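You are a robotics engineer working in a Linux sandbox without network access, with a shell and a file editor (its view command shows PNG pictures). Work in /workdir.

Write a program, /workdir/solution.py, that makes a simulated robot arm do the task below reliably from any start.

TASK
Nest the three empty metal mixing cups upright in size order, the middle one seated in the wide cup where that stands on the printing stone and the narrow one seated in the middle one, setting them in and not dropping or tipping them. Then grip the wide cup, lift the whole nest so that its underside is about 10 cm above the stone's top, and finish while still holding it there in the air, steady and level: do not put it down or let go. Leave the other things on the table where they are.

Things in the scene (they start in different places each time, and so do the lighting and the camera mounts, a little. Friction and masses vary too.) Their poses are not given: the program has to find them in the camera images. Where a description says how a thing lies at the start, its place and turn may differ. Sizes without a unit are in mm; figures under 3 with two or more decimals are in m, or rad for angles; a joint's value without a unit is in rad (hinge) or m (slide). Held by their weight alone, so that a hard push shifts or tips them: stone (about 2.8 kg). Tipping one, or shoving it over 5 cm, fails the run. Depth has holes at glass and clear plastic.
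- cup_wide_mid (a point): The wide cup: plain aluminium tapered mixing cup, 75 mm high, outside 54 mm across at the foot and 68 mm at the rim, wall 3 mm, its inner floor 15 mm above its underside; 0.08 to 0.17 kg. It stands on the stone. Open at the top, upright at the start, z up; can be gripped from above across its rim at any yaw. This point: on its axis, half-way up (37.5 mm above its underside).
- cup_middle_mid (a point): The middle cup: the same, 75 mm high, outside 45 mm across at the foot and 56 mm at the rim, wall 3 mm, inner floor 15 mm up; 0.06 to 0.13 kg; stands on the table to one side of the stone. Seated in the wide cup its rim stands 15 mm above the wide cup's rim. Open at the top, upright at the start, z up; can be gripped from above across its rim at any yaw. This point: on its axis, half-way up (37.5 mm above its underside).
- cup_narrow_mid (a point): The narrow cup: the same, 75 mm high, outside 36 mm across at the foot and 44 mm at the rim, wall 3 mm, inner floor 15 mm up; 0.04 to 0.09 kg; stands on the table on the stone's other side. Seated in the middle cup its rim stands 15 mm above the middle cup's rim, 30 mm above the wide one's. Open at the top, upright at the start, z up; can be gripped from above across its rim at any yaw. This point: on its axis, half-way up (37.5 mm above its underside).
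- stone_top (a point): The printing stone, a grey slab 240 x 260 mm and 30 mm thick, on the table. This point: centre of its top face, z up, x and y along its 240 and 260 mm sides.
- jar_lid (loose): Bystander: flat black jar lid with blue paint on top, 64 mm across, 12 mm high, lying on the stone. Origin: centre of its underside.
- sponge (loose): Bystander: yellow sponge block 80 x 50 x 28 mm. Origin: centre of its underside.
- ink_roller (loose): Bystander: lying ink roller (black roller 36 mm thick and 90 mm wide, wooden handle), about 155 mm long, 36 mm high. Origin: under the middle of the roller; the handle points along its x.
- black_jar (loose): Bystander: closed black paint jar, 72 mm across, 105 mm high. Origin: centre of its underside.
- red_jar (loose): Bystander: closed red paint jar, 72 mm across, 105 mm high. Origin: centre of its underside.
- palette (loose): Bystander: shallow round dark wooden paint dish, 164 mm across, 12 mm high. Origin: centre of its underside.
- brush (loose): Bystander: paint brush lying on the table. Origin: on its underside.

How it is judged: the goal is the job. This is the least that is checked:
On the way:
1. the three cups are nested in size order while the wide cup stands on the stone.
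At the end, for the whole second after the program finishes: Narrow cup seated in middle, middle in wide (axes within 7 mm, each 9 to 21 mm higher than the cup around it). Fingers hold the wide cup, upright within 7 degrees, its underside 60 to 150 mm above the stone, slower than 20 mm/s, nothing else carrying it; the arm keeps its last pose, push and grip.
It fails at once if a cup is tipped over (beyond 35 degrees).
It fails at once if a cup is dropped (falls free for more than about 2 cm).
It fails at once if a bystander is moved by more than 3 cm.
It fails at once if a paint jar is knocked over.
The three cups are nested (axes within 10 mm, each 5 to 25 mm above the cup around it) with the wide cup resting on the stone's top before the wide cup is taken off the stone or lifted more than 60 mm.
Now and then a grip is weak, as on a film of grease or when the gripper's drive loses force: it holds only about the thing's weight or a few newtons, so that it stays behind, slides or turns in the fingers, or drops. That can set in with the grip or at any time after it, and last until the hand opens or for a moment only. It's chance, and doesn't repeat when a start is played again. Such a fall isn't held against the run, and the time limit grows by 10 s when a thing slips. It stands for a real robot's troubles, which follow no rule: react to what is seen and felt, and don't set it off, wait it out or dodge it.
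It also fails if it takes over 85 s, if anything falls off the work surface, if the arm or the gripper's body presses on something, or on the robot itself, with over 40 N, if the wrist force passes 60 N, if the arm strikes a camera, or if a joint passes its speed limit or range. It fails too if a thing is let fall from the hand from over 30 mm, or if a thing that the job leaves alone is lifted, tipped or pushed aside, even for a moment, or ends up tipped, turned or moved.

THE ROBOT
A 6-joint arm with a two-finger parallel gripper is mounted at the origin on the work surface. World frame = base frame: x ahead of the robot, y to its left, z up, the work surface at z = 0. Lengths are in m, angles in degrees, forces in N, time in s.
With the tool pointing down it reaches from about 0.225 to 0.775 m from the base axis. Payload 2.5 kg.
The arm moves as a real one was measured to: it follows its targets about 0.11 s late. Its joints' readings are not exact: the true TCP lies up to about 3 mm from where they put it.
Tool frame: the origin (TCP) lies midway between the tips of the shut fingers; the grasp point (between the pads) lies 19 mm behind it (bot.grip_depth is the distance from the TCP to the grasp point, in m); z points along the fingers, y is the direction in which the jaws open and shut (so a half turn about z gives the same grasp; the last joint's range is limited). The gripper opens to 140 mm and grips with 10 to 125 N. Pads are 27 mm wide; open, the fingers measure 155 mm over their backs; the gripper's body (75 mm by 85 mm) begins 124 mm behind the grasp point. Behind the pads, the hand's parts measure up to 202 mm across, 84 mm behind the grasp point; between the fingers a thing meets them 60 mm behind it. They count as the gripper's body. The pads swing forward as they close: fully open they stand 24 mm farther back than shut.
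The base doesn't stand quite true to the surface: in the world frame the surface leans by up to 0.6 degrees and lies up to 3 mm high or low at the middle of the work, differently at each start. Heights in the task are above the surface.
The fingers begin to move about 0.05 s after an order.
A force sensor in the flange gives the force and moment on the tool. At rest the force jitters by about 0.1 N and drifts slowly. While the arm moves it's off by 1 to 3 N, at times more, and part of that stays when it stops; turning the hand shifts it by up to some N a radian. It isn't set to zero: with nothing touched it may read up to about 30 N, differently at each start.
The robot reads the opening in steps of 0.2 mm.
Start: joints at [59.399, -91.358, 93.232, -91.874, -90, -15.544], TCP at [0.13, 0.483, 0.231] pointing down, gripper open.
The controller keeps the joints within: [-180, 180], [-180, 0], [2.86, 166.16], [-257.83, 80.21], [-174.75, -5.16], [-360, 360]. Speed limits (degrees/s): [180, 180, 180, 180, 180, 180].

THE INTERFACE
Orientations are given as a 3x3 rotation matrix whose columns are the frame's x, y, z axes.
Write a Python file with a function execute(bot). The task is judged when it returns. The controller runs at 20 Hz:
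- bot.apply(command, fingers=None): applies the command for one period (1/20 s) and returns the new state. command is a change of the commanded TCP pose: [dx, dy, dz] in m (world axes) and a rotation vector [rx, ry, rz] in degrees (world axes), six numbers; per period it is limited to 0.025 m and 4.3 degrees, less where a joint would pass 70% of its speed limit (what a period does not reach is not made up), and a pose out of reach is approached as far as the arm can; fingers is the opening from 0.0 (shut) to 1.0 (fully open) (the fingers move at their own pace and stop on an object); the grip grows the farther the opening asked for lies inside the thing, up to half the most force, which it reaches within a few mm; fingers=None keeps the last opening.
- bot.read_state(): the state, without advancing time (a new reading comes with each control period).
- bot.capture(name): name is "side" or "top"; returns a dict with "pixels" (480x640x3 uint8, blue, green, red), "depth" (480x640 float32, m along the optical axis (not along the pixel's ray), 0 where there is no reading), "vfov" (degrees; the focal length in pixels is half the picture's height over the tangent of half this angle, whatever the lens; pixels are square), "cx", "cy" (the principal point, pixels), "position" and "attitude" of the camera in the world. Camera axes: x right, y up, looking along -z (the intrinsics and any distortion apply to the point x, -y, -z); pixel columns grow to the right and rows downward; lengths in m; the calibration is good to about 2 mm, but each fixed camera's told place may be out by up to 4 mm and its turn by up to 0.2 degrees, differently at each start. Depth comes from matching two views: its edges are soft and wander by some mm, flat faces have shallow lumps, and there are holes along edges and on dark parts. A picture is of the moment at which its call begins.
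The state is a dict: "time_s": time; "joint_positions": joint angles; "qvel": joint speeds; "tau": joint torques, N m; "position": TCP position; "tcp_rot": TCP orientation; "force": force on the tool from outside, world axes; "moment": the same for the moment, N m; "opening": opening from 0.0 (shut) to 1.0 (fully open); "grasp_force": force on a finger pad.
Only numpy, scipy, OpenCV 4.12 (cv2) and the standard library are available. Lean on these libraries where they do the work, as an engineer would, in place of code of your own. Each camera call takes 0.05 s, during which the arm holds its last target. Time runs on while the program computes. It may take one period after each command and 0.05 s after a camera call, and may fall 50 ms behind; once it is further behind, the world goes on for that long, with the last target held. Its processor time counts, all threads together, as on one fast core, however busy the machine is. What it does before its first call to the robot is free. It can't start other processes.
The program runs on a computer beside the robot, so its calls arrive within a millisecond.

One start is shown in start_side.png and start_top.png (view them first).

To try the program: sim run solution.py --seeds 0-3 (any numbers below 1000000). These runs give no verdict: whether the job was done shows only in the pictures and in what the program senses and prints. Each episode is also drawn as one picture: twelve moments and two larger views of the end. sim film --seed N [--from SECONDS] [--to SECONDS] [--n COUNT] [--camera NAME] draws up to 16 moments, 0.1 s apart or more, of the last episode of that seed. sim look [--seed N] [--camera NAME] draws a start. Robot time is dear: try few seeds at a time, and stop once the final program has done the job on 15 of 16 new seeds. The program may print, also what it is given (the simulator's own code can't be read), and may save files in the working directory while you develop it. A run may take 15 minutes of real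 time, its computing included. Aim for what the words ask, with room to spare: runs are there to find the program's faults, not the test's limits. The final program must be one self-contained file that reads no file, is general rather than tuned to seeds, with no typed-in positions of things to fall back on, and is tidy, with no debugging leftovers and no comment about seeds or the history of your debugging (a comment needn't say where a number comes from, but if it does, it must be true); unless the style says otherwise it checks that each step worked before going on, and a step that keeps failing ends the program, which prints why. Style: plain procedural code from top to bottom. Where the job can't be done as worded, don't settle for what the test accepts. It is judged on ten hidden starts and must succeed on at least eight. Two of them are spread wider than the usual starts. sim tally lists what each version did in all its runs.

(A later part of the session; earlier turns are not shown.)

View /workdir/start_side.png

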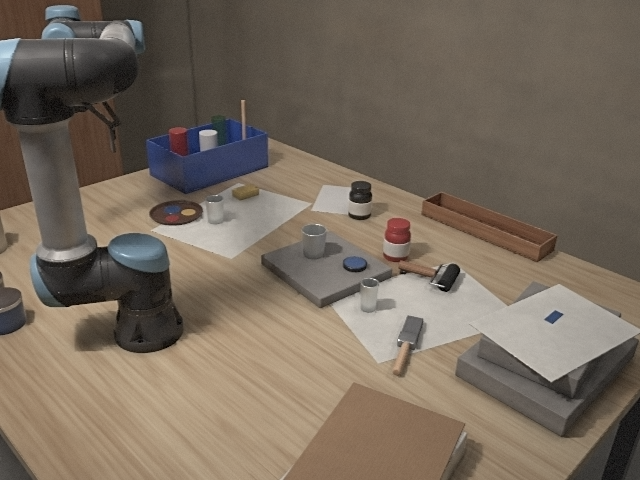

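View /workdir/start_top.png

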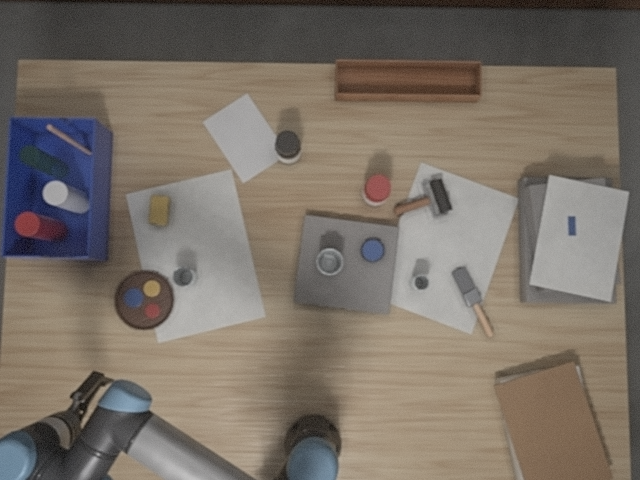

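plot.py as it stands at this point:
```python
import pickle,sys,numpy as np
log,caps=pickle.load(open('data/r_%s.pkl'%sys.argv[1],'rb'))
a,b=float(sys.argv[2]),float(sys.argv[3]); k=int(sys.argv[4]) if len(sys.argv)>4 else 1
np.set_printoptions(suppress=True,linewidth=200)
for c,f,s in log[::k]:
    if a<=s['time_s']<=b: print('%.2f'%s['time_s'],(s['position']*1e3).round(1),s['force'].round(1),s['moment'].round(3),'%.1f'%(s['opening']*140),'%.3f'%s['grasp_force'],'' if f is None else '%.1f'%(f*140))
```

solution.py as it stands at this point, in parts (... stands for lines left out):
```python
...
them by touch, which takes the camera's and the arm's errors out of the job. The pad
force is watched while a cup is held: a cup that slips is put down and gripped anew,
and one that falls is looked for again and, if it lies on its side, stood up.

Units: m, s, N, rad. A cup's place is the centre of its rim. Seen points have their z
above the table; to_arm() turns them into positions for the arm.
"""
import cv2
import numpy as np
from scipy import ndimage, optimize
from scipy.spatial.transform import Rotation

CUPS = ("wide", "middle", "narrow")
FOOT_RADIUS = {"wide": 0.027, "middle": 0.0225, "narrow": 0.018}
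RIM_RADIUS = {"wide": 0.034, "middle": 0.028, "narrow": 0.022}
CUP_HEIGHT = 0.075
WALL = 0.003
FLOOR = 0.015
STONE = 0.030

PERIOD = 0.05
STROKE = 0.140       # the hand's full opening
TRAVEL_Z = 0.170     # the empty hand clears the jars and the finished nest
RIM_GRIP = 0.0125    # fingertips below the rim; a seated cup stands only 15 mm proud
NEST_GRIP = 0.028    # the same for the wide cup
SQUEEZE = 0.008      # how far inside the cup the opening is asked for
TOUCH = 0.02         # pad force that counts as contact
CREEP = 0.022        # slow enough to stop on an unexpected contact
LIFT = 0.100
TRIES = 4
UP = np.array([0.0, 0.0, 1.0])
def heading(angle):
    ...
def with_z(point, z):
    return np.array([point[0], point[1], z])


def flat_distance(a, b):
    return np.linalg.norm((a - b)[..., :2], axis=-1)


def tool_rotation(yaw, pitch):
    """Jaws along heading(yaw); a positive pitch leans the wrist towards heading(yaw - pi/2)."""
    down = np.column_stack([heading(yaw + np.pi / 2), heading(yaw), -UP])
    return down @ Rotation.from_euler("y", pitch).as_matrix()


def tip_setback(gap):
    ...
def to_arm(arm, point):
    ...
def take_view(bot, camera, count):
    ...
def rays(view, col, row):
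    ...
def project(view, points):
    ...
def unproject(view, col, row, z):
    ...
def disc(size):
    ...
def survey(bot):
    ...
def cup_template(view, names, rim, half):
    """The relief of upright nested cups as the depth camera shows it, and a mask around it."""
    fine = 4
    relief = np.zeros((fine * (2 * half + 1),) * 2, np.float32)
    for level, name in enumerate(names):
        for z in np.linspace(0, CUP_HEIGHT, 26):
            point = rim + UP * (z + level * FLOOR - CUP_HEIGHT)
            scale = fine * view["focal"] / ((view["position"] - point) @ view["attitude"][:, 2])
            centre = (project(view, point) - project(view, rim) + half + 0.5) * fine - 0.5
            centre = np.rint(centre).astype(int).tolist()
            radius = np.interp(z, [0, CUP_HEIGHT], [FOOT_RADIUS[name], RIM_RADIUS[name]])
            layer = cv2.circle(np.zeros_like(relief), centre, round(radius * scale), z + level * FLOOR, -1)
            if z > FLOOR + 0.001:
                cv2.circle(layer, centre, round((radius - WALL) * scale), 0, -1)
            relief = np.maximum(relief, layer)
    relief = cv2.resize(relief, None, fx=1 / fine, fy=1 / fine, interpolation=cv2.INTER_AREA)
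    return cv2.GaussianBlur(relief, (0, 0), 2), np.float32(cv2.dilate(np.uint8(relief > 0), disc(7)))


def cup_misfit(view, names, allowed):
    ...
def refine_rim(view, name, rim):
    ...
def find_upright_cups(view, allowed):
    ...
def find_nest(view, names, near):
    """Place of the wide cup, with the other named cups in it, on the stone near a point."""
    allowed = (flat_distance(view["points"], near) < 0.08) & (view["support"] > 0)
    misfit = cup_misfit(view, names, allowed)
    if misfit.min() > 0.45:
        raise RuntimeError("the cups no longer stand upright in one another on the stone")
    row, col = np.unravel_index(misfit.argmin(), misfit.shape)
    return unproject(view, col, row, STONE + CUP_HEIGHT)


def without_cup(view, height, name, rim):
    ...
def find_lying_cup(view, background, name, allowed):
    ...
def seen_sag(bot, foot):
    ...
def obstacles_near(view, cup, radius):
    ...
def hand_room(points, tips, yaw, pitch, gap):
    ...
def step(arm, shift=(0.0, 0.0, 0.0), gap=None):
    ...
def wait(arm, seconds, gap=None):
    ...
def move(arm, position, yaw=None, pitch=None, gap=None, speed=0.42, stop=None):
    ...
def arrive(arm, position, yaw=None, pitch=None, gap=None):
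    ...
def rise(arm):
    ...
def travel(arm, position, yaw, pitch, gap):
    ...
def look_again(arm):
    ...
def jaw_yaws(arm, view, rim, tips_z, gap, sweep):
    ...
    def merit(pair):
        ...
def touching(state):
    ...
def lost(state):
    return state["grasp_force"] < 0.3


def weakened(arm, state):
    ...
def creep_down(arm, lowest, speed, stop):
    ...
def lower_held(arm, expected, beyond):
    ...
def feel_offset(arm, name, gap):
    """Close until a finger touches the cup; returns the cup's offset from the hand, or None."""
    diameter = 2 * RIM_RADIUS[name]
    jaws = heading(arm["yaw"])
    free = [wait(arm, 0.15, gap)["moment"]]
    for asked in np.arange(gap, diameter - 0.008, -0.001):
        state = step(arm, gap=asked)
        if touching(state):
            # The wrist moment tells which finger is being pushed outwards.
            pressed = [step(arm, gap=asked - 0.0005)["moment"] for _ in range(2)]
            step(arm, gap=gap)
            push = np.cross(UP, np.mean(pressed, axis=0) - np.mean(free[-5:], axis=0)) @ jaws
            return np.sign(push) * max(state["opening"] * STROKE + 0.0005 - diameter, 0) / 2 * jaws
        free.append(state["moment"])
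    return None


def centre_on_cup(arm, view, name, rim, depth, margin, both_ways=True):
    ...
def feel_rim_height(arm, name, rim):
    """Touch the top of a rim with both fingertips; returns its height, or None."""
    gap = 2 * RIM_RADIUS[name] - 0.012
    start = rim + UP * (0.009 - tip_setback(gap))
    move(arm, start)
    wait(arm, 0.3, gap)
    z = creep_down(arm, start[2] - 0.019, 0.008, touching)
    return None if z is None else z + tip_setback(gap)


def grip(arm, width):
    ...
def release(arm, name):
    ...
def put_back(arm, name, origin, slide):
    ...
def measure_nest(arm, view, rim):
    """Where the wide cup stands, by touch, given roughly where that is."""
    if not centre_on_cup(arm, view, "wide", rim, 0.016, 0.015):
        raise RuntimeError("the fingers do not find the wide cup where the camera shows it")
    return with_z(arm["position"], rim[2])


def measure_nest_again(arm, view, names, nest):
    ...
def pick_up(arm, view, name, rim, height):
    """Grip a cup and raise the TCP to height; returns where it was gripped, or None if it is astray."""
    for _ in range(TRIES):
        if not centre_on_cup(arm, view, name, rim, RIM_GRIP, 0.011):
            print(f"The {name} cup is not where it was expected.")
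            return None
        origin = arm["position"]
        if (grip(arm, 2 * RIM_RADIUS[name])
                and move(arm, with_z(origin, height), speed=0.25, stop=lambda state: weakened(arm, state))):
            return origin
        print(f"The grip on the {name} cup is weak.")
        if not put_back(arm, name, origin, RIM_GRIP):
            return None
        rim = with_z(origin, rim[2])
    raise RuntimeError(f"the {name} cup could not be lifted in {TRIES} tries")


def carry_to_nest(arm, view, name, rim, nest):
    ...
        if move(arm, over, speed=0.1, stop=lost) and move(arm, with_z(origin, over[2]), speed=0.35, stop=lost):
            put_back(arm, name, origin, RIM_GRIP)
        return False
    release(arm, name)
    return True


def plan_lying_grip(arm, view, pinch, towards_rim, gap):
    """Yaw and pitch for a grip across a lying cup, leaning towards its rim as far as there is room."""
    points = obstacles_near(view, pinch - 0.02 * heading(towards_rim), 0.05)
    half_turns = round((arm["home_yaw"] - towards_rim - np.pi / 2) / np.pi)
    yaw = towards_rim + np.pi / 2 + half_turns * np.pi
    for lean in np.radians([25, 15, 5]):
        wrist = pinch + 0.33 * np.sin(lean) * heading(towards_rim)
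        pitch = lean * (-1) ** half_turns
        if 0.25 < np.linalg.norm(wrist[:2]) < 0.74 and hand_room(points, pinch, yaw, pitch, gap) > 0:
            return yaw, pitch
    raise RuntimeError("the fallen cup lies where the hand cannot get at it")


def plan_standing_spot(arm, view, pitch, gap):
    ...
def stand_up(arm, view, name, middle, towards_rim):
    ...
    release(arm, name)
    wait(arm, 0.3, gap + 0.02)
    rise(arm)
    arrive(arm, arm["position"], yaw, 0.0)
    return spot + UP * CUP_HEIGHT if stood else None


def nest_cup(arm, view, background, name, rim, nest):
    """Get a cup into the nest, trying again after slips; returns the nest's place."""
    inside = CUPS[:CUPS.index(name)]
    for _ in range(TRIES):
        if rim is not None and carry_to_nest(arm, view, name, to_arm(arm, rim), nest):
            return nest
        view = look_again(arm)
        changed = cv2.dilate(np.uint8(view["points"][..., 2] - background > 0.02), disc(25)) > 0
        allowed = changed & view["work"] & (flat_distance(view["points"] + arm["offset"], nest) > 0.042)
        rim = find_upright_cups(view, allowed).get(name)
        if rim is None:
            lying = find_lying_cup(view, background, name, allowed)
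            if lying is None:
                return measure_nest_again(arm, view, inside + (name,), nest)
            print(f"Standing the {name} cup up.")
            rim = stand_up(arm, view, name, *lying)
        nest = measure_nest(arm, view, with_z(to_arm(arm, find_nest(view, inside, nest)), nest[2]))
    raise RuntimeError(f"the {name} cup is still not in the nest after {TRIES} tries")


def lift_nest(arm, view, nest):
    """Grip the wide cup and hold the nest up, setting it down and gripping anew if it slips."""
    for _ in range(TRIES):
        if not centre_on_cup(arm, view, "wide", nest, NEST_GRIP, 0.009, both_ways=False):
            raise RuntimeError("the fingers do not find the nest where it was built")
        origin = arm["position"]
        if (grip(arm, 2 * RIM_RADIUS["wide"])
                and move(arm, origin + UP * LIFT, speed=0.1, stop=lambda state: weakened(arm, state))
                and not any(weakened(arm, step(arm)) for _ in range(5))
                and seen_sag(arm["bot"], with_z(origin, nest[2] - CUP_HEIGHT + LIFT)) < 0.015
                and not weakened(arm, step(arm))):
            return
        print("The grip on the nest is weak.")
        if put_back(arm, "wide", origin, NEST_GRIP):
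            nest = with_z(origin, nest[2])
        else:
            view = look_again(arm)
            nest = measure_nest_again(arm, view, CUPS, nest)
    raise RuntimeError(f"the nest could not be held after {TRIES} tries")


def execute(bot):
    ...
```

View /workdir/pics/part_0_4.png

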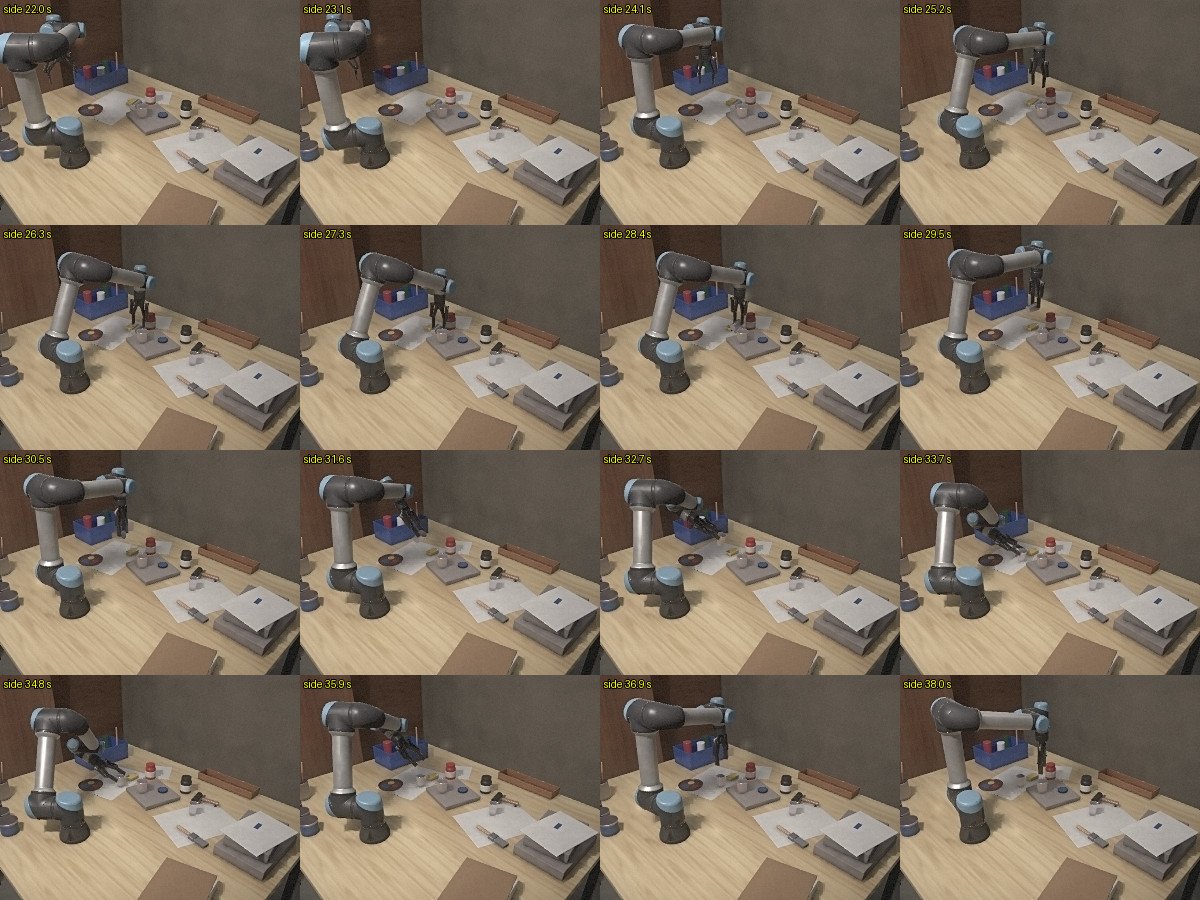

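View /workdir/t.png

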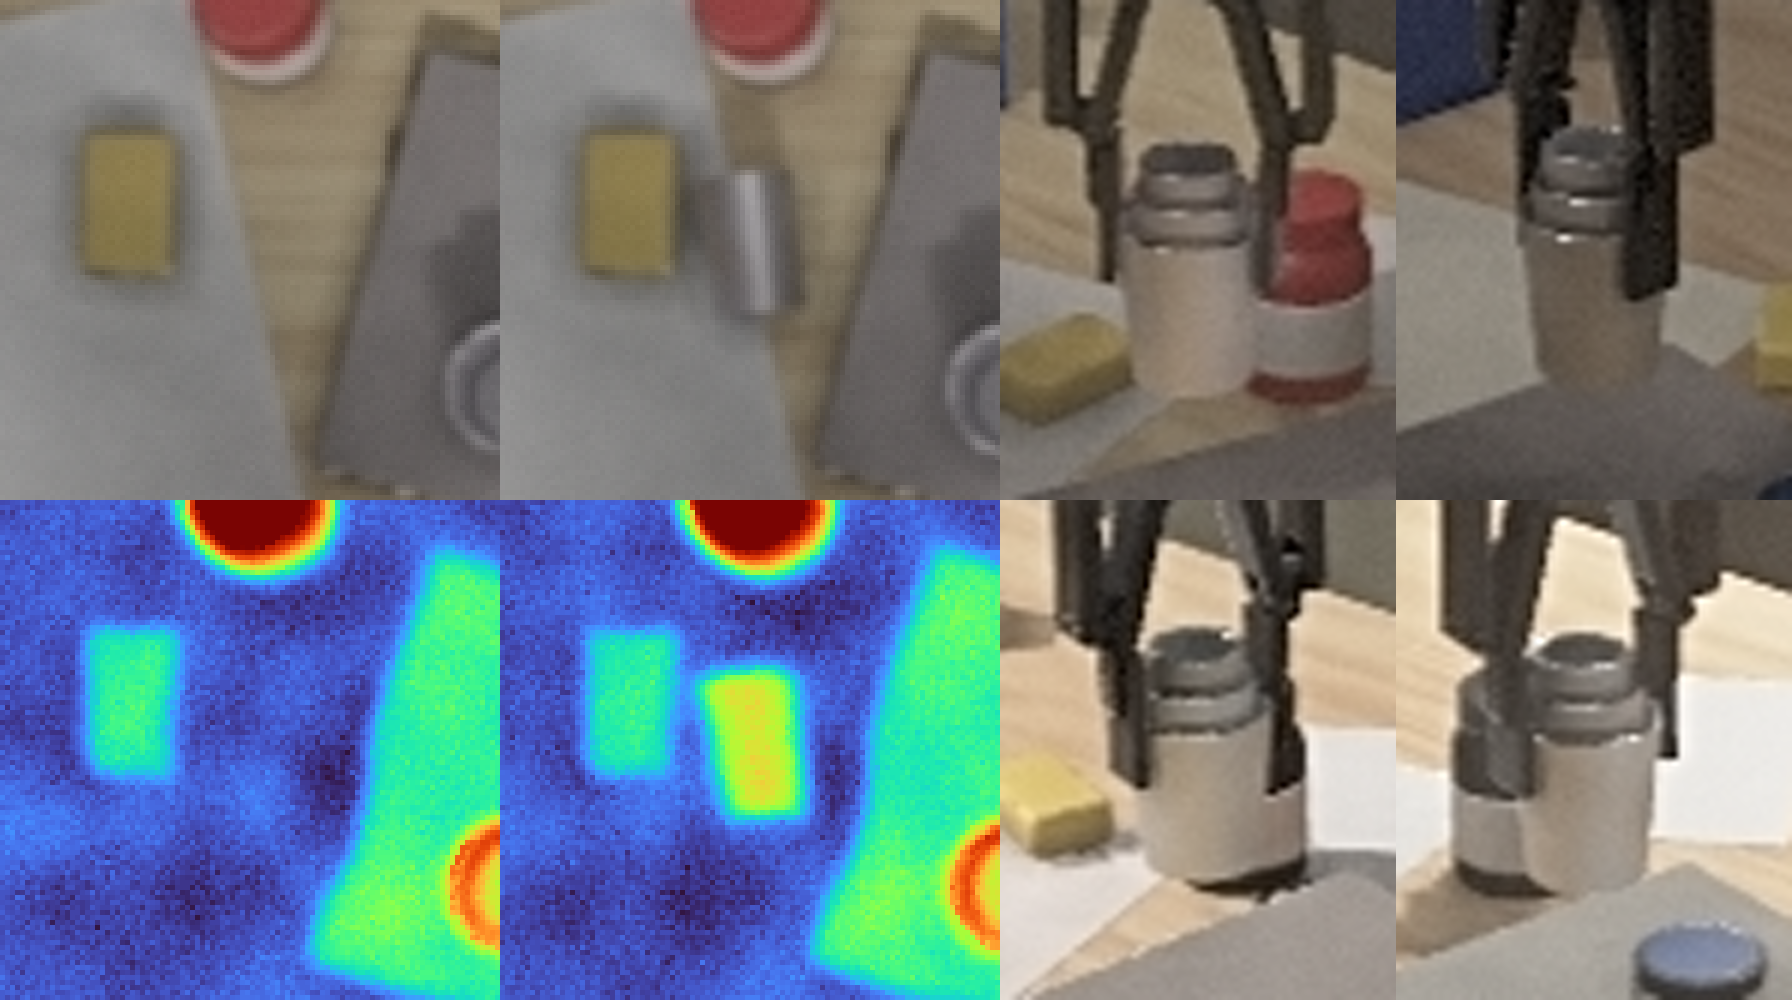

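```bash
cd /workdir; python3 - <<'E'
s=open('solution.py').read()
def rep(a,b):
    global s
    assert s.count(a)==1,a
    s=s.replace(a,b)
a=s.index('def plan_lying_grip'); b=s.index('def nest_cup')
s=s[:a]+'''def plan_lying_grip(arm, points, name, foot, axis):
    """Fingertip position, yaw, pitch and opening for a grip across a lying cup.

    The best grip is near the rim with the hand leaning that way; it gives way to nearby things.
    """
    towards_rim = np.arctan2(axis[1], axis[0])
    half_turns = round((arm["home_yaw"] - towards_rim - np.pi / 2) / np.pi)
    yaw = towards_rim + np.pi / 2 + half_turns * np.pi
    for margin, lean, from_foot in itertools.product((0.011, 0.006), np.radians([25, 15, 5]), (0.057, 0.047, 0.037)):
        pitch = lean * (-1) ** half_turns
        fingers = tool_rotation(yaw, pitch)[:, 2]
        tips = foot + from_foot * axis + 0.009 * fingers
        gap = 2 * (radius_at(name, from_foot + 0.014) + margin)
        wrist = tips - WRIST * fingers
        if 0.25 < np.linalg.norm(wrist[:2]) < 0.74 and hand_room(points, tips, yaw, pitch, gap) > 0:
            return tips, yaw, pitch, gap
    raise RuntimeError("the fallen cup lies where the hand cannot get at it")


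def plan_standing_spot(arm, view, pitch, gap):
    """A bare spot of table and a yaw at which the steeply leaning hand can stand a cup there."""
    bare = view["work"] & (cv2.GaussianBlur(view["points"][..., 2], (0, 0), 1.5) < 0.008)
    clear = cv2.erode(np.uint8(bare), disc(37)) > 0
    spots = view["points"][::8, ::8][clear[::8, ::8]]
    reach = np.linalg.norm(spots[:, :2], axis=1)
    yaws = sorted(arm["home_yaw"] + np.radians(np.arange(-180, 180, 20)), key=lambda yaw: abs(yaw - arm["yaw"]))
    for spot in sorted(spots[(reach > 0.27) & (reach < 0.55)], key=lambda spot: flat_distance(spot, arm["position"])):
        points = obstacles_near(view, spot, 0.0) * [1.0, 1.0, 1.4]  # thin rims read lower than they are
        for yaw in yaws:
            wrist = spot - WRIST * tool_rotation(yaw, pitch)[:, 2]
            # The wrist stays farther out than the cup, so that its housing keeps off the table.
            if (np.linalg.norm(spot[:2]) + 0.08 < np.linalg.norm(wrist[:2]) < 0.66 and wrist[0] > 0.1
                    and hand_room(points, with_z(spot, 0.035), yaw, pitch, gap) > 0.015):
                return with_z(spot, 0.0), yaw
    raise RuntimeError("there is no free spot on which to stand the fallen cup")


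def stand_up(arm, view, background, name, middle, towards_rim):
    """Grip a lying cup, turn it upright and set it down; returns its place, or None."""
    taper = (RIM_RADIUS[name] - FOOT_RADIUS[name]) / CUP_HEIGHT
    axis = heading(towards_rim) + taper * UP
    foot = middle - axis * CUP_HEIGHT / 2
    scenery = np.dstack([view["points"][..., :2], np.minimum(view["points"][..., 2], background)])
    tips, yaw, pitch, gap = plan_lying_grip(arm, obstacles_near({"points": scenery}, middle, 0.0), name, foot, axis)
    target = to_arm(arm, tips) + tip_setback(2 * RIM_RADIUS[name]) * tool_rotation(yaw, pitch)[:, 2]
    travel(arm, target + UP * 0.035, yaw, pitch, gap)
    if creep_down(arm, target[2], CREEP, touching) is not None:
        move(arm, arm["position"] + UP * 0.004)
    if not grip(arm, 2 * radius_at(name, CUP_HEIGHT * 0.6)):
        release(arm, name)
        return None
    foot_in_hand = (to_arm(arm, foot) - arm["position"]) @ arm["rotation"]

    # What the hand cannot turn, the cup makes up by rocking onto its foot when it is let go.
    needed = np.pi / 2 - taper - abs(pitch)
    pitch = -np.sign(pitch) * min(needed, np.radians(68))
    spot, yaw = plan_standing_spot(arm, view, pitch, gap + 0.02)
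    target = (to_arm(arm, spot) - tool_rotation(yaw, pitch) @ foot_in_hand
              + UP * FOOT_RADIUS[name] * np.sin(needed - abs(pitch)))
    move(arm, with_z(arm["position"], TRAVEL_Z + 0.025), speed=0.25)
    arrive(arm, with_z(target, TRAVEL_Z + 0.025), yaw, 0.0)
    arrive(arm, arm["position"], yaw, pitch)
    move(arm, target + UP * 0.015, speed=0.2)
    stood = lower_held(arm, target[2], 0.012) is not None and not lost(arm["bot"].read_state())
    release(arm, name)
    wait(arm, 0.3, gap + 0.02)
    rise(arm)
    arrive(arm, arm["position"], yaw, 0.0)
    return spot + UP * CUP_HEIGHT if stood else None


'''+s[b:]
rep('stand_up(arm, view, name, *lying)','stand_up(arm, view, background, name, *lying)')
rep('import cv2\n','import itertools\n\nimport cv2\n')
rep('TRAVEL_Z =',"WRIST = 0.33         # roughly from the fingertips to the wrist joint\nTRAVEL_Z =")
rep('def tool_rotation','''def radius_at(name, z):
    return np.interp(z, [0, CUP_HEIGHT], [FOOT_RADIUS[name], RIM_RADIUS[name]])


def tool_rotation''')
rep('radius = np.interp(z, [0, CUP_HEIGHT], [FOOT_RADIUS[name], RIM_RADIUS[name]])','radius = radius_at(name, z)')
rep('return state["grasp_force"] < 0.3','return not touching(state)')
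rep('"wide", rim, 0.016, 0.015)','"wide", rim, 0.017, 0.017)')
rep('rim + UP * (0.009 - tip_setback(gap))','rim + UP * (0.011 - tip_setback(gap))')
rep('start[2] - 0.019','start[2] - 0.021')
rep('''    for _ in range(TRIES):
        if not centre_on_cup(arm, view, "wide", nest,''','''    allowed_sag = 0.012
    for _ in range(TRIES):
        if not centre_on_cup(arm, view, "wide", nest,''')
rep('''                and not any(weakened(arm, step(arm)) for _ in range(5))
                and seen_sag(arm["bot"], with_z(origin, nest[2] - CUP_HEIGHT + LIFT)) < 0.015
                and not weakened(arm, step(arm))):
            return
''','''                and not any(weakened(arm, step(arm)) for _ in range(5))):
            sag = seen_sag(arm["bot"], with_z(origin, nest[2] - CUP_HEIGHT + LIFT))
            if sag < allowed_sag and not weakened(arm, step(arm)):
                return
            # The same sag with a fresh grip would be the camera's own error.
            allowed_sag = max(allowed_sag, sag + 0.005)
''')
open('solution.py','w').write(s)
i=open('inj.txt').read()
i=i.replace("PLAN[int(abs(s.caps[0][2]['position'][0])*1e7)]","PLAN[int(abs(s.caps[0][2]['position'][0])*1e7)]")
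open('inj.txt','w').write(i)
E
(cat solution.py wrap.txt; echo "PLAN={4102650:(1,'xy',.15),4074642:(2,'xy',.08),4019944:(1,'xy',.25),4029256:(2,'xy',.12),4045146:(1,'xy',.15)}"; cat inj.txt) > devi.py; sim run devi.py --seeds 0-4
```

```text
seed 0: stopped at 85.00 s: out of time (85.0 s, 0.44 s of it while the program computed)
  peaks (forces smoothed over 0.04 s; joint_speed as a share of its limit): {'wrist_N': 12.47, 'joint_speed': 0.62}
  printed:
      9.3 centre_on_cup ('wide', True, array([-3.9, -1.8]))
      10.8 feel_rim_height 5.4
      19.2 centre_on_cup ('middle', True, array([ 2.8, -0.4]))
      INJECT 21.4
    The middle cup fell.
      24.4 find_lying_cup (array([ 0.4729, -0.1363,  0.0239]), np.float64(2.600768131282034))
    Standing the middle cup up.
      24.4 plan_lying_grip (array([ 0.4594, -0.1282,  0.0172]), np.float64(1.029971804487138), np.float64(-0.4363323129985824), np.float64(0.07741333333333333))
      29.7 plan_standing_spot (array([ 0.3981, -0.1839,  0.    ]), np.float64(0.08628152362514802))
      35.8 lower_held 3.7
      38.7 stand_up [ 0.3981 -0.1839  0.075 ]
      38.7 find_nest [0.5495 0.1493 0.105 ]
      47.3 centre_on_cup ('wide', True, array([-1.2, -0.9]))
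      55.0 centre_on_cup ('middle', True, array([ 4.8, -0.4]))
      62.3 lower_held 0.5
      70.3 centre_on_cup ('narrow', True, array([-0.4, -1. ]))
      77.2 lower_held 0.8
      81.5 centre_on_cup ('wide', True, array([ 0., -0.]))
    The grip on the nest is weak.
      82.4 lower_held 0.1
seed 1: ran (86.23 s, 0.42 s of it while the program computed)
  peaks (forces smoothed over 0.04 s; joint_speed as a share of its limit): {'wrist_N': 11.12, 'joint_speed': 0.66}
  printed:
      8.7 centre_on_cup ('wide', True, array([ 4.9, -7.8]))
      10.6 feel_rim_height 2.2
      18.6 centre_on_cup ('middle', True, array([-2.1,  2.9]))
      25.8 lower_held 1.9
      34.0 centre_on_cup ('narrow', True, array([ 0.4, -1.2]))
      INJECT 36.1
    The narrow cup fell.
      38.9 find_lying_cup (array([ 0.4475, -0.0429,  0.051 ]), np.float64(2.640274494831246))
    Standing the narrow cup up.
      38.9 plan_lying_grip (array([ 0.4338, -0.0354,  0.0439]), np.float64(1.0694781680363494), np.float64(-0.4363323129985824), np.float64(0.06557333333333333))
      44.0 plan_standing_spot (array([ 0.4353, -0.1729,  0.    ]), np.float64(-0.2627963268074212))
      50.9 lower_held -1.0
      53.9 stand_up [ 0.4353 -0.1729  0.075 ]
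      53.9 find_nest [0.4918 0.0759 0.105 ]
      62.3 centre_on_cup ('wide', True, array([-6.1,  1.4]))
      70.3 centre_on_cup ('narrow', True, array([0.4, 1.2]))
      77.5 lower_held -0.1
      82.4 centre_on_cup ('wide', True, array([2.2, 0.6]))
      84.8 seen_sag 0.007000000000000027
    Done: holding the nest above the stone.
    TAG 4074642 force dips []
seed 2: ran (85.5 s, 0.5 s of it while the program computed)
  peaks (forces smoothed over 0.04 s; joint_speed as a share of its limit): {'wrist_N': 12.67, 'joint_speed': 0.66}
  printed:
      9.2 centre_on_cup ('wide', True, array([-4.6, -2.7]))
      11.1 feel_rim_height 1.8
      19.6 centre_on_cup ('middle', True, array([-0.4,  1.5]))
      INJECT 22.1
    The middle cup fell.
      24.7 find_lying_cup (array([0.5215, 0.0076, 0.055 ]), np.float64(0.6273807181600549))
    Standing the middle cup up.
      24.7 plan_lying_grip (array([0.5342, 0.0168, 0.0483]), np.float64(-0.943415608634842), np.float64(-0.4363323129985824), np.float64(0.07741333333333333))
      29.7 plan_standing_spot (array([ 0.4241, -0.1909,  0.    ]), np.float64(-0.26278432677371694))
      36.3 lower_held -2.2
      39.3 stand_up [ 0.4241 -0.1909  0.075 ]
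      39.3 find_nest [0.4415 0.0823 0.105 ]
      47.2 centre_on_cup ('wide', True, array([0.6, 4.6]))
      55.0 centre_on_cup ('middle', True, array([-2.2, -0.2]))
      62.0 lower_held 0.9
      70.5 centre_on_cup ('narrow', True, array([0.5, 1.7]))
      77.2 lower_held 0.6
      81.6 centre_on_cup ('wide', True, array([ 0.3, -0.1]))
      84.0 seen_sag -0.002999999999999982
    Done: holding the nest above the stone.
    TAG 4019944 force dips []
seed 3: ran (88.6 s, 0.4 s of it while the program computed)
  peaks (forces smoothed over 0.04 s; joint_speed as a share of its limit): {'wrist_N': 14.15, 'joint_speed': 0.7}
  printed:
      9.9 centre_on_cup ('wide', True, array([-0.9,  1.6]))
      11.9 feel_rim_height 0.6
      20.1 centre_on_cup ('middle', True, array([2.1, 0.8]))
      27.1 lower_held 1.8
      35.5 centre_on_cup ('narrow', True, array([ 1.6, -0.7]))
      INJECT 37.7
    The narrow cup fell.
      40.6 find_lying_cup (array([ 0.3616, -0.1797,  0.0179]), np.float64(2.5259130935210092))
    Standing the narrow cup up.
      40.6 plan_lying_grip (array([ 0.3488, -0.1706,  0.0108]), np.float64(0.9551167667261122), np.float64(-0.4363323129985824), np.float64(0.06557333333333333))
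      46.6 plan_standing_spot (array([ 0.3135, -0.0996,  0.    ]), np.float64(2.5297304764316277))
      54.0 lower_held -1.5
      57.0 stand_up [ 0.3135 -0.0996  0.075 ]
      57.0 find_nest [ 0.6029 -0.0643  0.105 ]
      65.0 centre_on_cup ('wide', True, array([1.8, 5.7]))
      73.1 centre_on_cup ('narrow', True, array([-0.4, -1.2]))
      80.3 lower_held 0.3
      84.8 centre_on_cup ('wide', True, array([ 0.7, -0.3]))
      87.2 seen_sag 0.01100000000000003
    Done: holding the nest above the stone.
    TAG 4029256 force dips [22.7]
seed 4: ran (25.13 s, 0.58 s of it while the program computed)
  peaks (forces smoothed over 0.04 s; joint_speed as a share of its limit): {'wrist_N': 7.7, 'joint_speed': 0.57}
  printed:
      9.5 centre_on_cup ('wide', True, array([3.9, 1.8]))
      11.0 feel_rim_height 5.0
      19.3 centre_on_cup ('middle', True, array([-1.6, -0.9]))
      INJECT 21.5
    The middle cup fell.
      23.8 find_lying_cup (array([0.596 , 0.1562, 0.0238]), np.float64(0.05199117985444961))
    Standing the middle cup up.
    Stopped: the fallen cup lies where the hand cannot get at it.
    TAG 4045146 force dips []
seed 0 drawn, picture: /workdir/pics/film_26_0.png
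seed 1 drawn, picture: /workdir/pics/film_26_1.png
seed 2 drawn, picture: /workdir/pics/film_26_2.png
seed 3 drawn, picture: /workdir/pics/film_26_3.png
seed 4 drawn, picture: /workdir/pics/film_26_4.png
5 run
```

```bash
cd /workdir; python3 - <<'E'
s=open('solution.py').read()
def rep(a,b):
    global s
    assert s.count(a)==1,a
    s=s.replace(a,b)
rep('''    row, col = np.unravel_index(misfit.argmin(), misfit.shape)
    return unproject(view, col, row, STONE + CUP_HEIGHT)
''','''    row, col = ndimage.center_of_mass(np.maximum(misfit.min() + 0.06 - misfit, 0))
    return unproject(view, col, row, STONE + CUP_HEIGHT)
''')
rep('''    The best grip is near the rim with the hand leaning that way; it gives way to nearby things.
''','''    The best grip is near the rim with the hand leaning that way; it gives way to nearby things.
    As a last resort the fingertips stop short, above a low thing beside the cup.
''')
rep('''    for margin, lean, from_foot in itertools.product((0.011, 0.006), np.radians([25, 15, 5]), (0.057, 0.047, 0.037)):
''','''    for short, margin, lean, from_foot in itertools.product(
            (0.0, 0.025), (0.011, 0.006), np.radians([25, 15, 5]), (0.057, 0.047, 0.037)):
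''')
rep('hand_room(points, tips, yaw, pitch, gap) > 0:','hand_room(points, tips + UP * short, yaw, pitch, gap) > 0:')
rep('np.arange(gap, diameter - 0.008, -0.001)','np.arange(gap, diameter - 0.008, -0.0014)')
rep('state["opening"] * STROKE + 0.0005 - diameter','state["opening"] * STROKE + 0.0007 - diameter')
rep('[step(arm, gap=asked - 0.0005)["moment"]','[step(arm, gap=asked - 0.0003)["moment"]')
rep('allowed_sag = 0.012','allowed_sag = 0.016')
rep('''    inside = CUPS[:CUPS.index(name)]
    for _ in range(TRIES):
''','''    inside = CUPS[:CUPS.index(name)]
    first_view = view
    for attempt in range(TRIES):
''')
rep('''        nest = measure_nest(arm, view, with_z(to_arm(arm, find_nest(view, inside, nest)), nest[2]))
''','''        seen = find_nest(view, inside, nest)
        if attempt > 0 or flat_distance(seen, find_nest(first_view, CUPS[:1], nest)) > 0.003:
            nest = measure_nest(arm, view, with_z(to_arm(arm, seen), nest[2]))
''')
open('solution.py','w').write(s)
E
python3 - <<'E'
import pickle,glob,os
os.chdir('/workdir')
from solution import *
class Fake:
    def __init__(s,c): s.c=list(c)
    def capture(s,n): return s.c.pop(0)[2]
for t,n in (('4102650',1),('4074642',2),('4019944',1),('4029256',2),('4045146',1),('4041675',3),('4426384',2),('3852902',3),('4311593',1)):
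    log,caps=pickle.load(open('data/r_%s.pkl'%t,'rb')); caps=[c for c in caps if c[0]=='top']
    a=survey(Fake(caps[:5])); b=survey(Fake(caps[5:10])); w=find_upright_cups(a,a['work'])['wide']
    al=(flat_distance(b['points'],w)<.08)&(b['support']>0)
    print(t,n,((find_nest(b,CUPS[:n],w)-find_nest(a,CUPS[:1],w))*1e3).round(1),[round(float(cup_misfit(b,CUPS[:k],al).min()),2) for k in (1,2,3)])
E
cat solution.py wrap.txt > dev.py; sim run dev.py --seeds 10-15
```

```text
4102650 1 [-0.3 -0.2  0. ] [0.26, 0.43, 0.58]
4074642 2 [-0.7  1.9  0. ] [0.79, 0.21, 0.32]
4019944 1 [1.  0.7 0. ] [0.18, 0.44, 0.6]
4029256 2 [-0.7 -2.2  0. ] [0.67, 0.16, 0.33]
4045146 1 [-0.9 -0.1  0. ] [0.24, 0.45, 0.6]
4041675 3 [-2.1  0.4  0. ] [0.99, 0.36, 0.14]
4426384 2 [-0.6 -1.6  0. ] [0.8, 0.21, 0.35]
3852902 3 [ 3.3 -2.   0. ] [0.87, 0.36, 0.13]
4311593 1 [-0.1 -0.1  0. ] [0.23, 0.49, 0.62]
seed 10: ran (47.73 s, 0.38 s of it while the program computed)
  peaks (forces smoothed over 0.04 s; joint_speed as a share of its limit): {'wrist_N': 11.69, 'joint_speed': 0.51}
  printed:
      9.0 centre_on_cup ('wide', True, array([ 1.9, -0.5]))
      10.7 feel_rim_height 3.6
      18.1 centre_on_cup ('middle', True, array([-2. ,  3.1]))
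      25.3 lower_held 1.8
      32.6 centre_on_cup ('narrow', True, array([-1.3, -1. ]))
      39.5 lower_held 0.1
      43.9 centre_on_cup ('wide', True, array([-0.3,  0.1]))
      46.3 seen_sag -0.010999999999999989
    Done: holding the nest above the stone.
    TAG 4409134 force dips []
seed 11: ran (48.6 s, 0.35 s of it while the program computed)
  peaks (forces smoothed over 0.04 s; joint_speed as a share of its limit): {'wrist_N': 13.31, 'joint_speed': 0.56}
  printed:
      8.4 centre_on_cup ('wide', True, array([7.1, 0.1]))
      10.7 feel_rim_height -1.0
      18.3 centre_on_cup ('middle', True, array([-0.7,  3.3]))
      25.4 lower_held 0.5
      33.4 centre_on_cup ('narrow', True, array([-1.6,  0.8]))
      40.6 lower_held 0.8
      44.8 centre_on_cup ('wide', True, array([-1.7,  0. ]))
      47.2 seen_sag -0.006999999999999985
    Done: holding the nest above the stone.
    TAG 3961008 force dips []
seed 12: ran (53.83 s, 0.38 s of it while the program computed)
  peaks (forces smoothed over 0.04 s; joint_speed as a share of its limit): {'wrist_N': 11.06, 'joint_speed': 0.54}
  printed:
      8.9 centre_on_cup ('wide', True, array([-0.7, -2.6]))
      10.6 feel_rim_height 3.4
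      18.3 centre_on_cup ('middle', True, array([-1.1, -0.6]))
      25.4 lower_held 0.2
      33.4 centre_on_cup ('narrow', True, array([-1.3,  1.2]))
      40.5 lower_held 1.0
      44.7 centre_on_cup ('wide', True, array([-0.3,  0.1]))
    The grip on the nest is weak.
      45.6 lower_held None
      50.0 centre_on_cup ('wide', True, array([0., 0.]))
      52.4 seen_sag -0.00099999999999998
    Done: holding the nest above the stone.
    TAG 4047197 force dips []
seed 13: ran (48.63 s, 0.38 s of it while the program computed)
  peaks (forces smoothed over 0.04 s; joint_speed as a share of its limit): {'wrist_N': 11.81, 'joint_speed': 0.41}
  printed:
      8.6 centre_on_cup ('wide', True, array([-2.2, -0.7]))
      10.4 feel_rim_height 3.1
      18.4 centre_on_cup ('middle', True, array([1.7, 0.5]))
      26.1 lower_held 1.0
      33.4 centre_on_cup ('narrow', True, array([ 0.6, -0.6]))
      40.1 lower_held 0.6
      44.8 centre_on_cup ('wide', True, array([2.3, 0.6]))
      47.2 seen_sag 0.0030000000000000235
    Done: holding the nest above the stone.
    TAG 4370447 force dips []
seed 14: ran (49.66 s, 0.31 s of it while the program computed)
  peaks (forces smoothed over 0.04 s; joint_speed as a share of its limit): {'wrist_N': 15.08, 'joint_speed': 0.47}
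  printed:
      8.5 centre_on_cup ('wide', True, array([ 3.4, -2.9]))
      10.5 feel_rim_height 1.0
      18.2 centre_on_cup ('middle', True, array([-0.6, -1.5]))
      25.2 lower_held 0.3
      33.6 centre_on_cup ('narrow', True, array([-0.9,  0. ]))
      41.5 lower_held 0.8
      45.9 centre_on_cup ('wide', True, array([-1.7,  0. ]))
      48.3 seen_sag -0.004999999999999984
    Done: holding the nest above the stone.
    TAG 4184468 force dips []
seed 15: ran (50.11 s, 0.31 s of it while the program computed)
  peaks (forces smoothed over 0.04 s; joint_speed as a share of its limit): {'wrist_N': 10.98, 'joint_speed': 0.55}
  printed:
      8.8 centre_on_cup ('wide', True, array([ 2.7, -2.8]))
      11.0 feel_rim_height -0.5
      18.9 centre_on_cup ('middle', True, array([-0.9,  0.2]))
      26.3 lower_held 1.4
      34.6 centre_on_cup ('narrow', True, array([-0.8, -2.1]))
      42.2 lower_held 0.1
      46.3 centre_on_cup ('wide', True, array([-1.6,  0.4]))
      48.7 seen_sag 0.0030000000000000235
    Done: holding the nest above the stone.
    TAG 3975566 force dips []
seed 10 drawn, picture: /workdir/pics/film_32_10.png
seed 11 drawn, picture: /workdir/pics/film_32_11.png
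seed 12 drawn, picture: /workdir/pics/film_32_12.png
seed 13 drawn, picture: /workdir/pics/film_32_13.png
seed 14 drawn, picture: /workdir/pics/film_32_14.png
seed 15 drawn, picture: /workdir/pics/film_32_15.png
6 run
```

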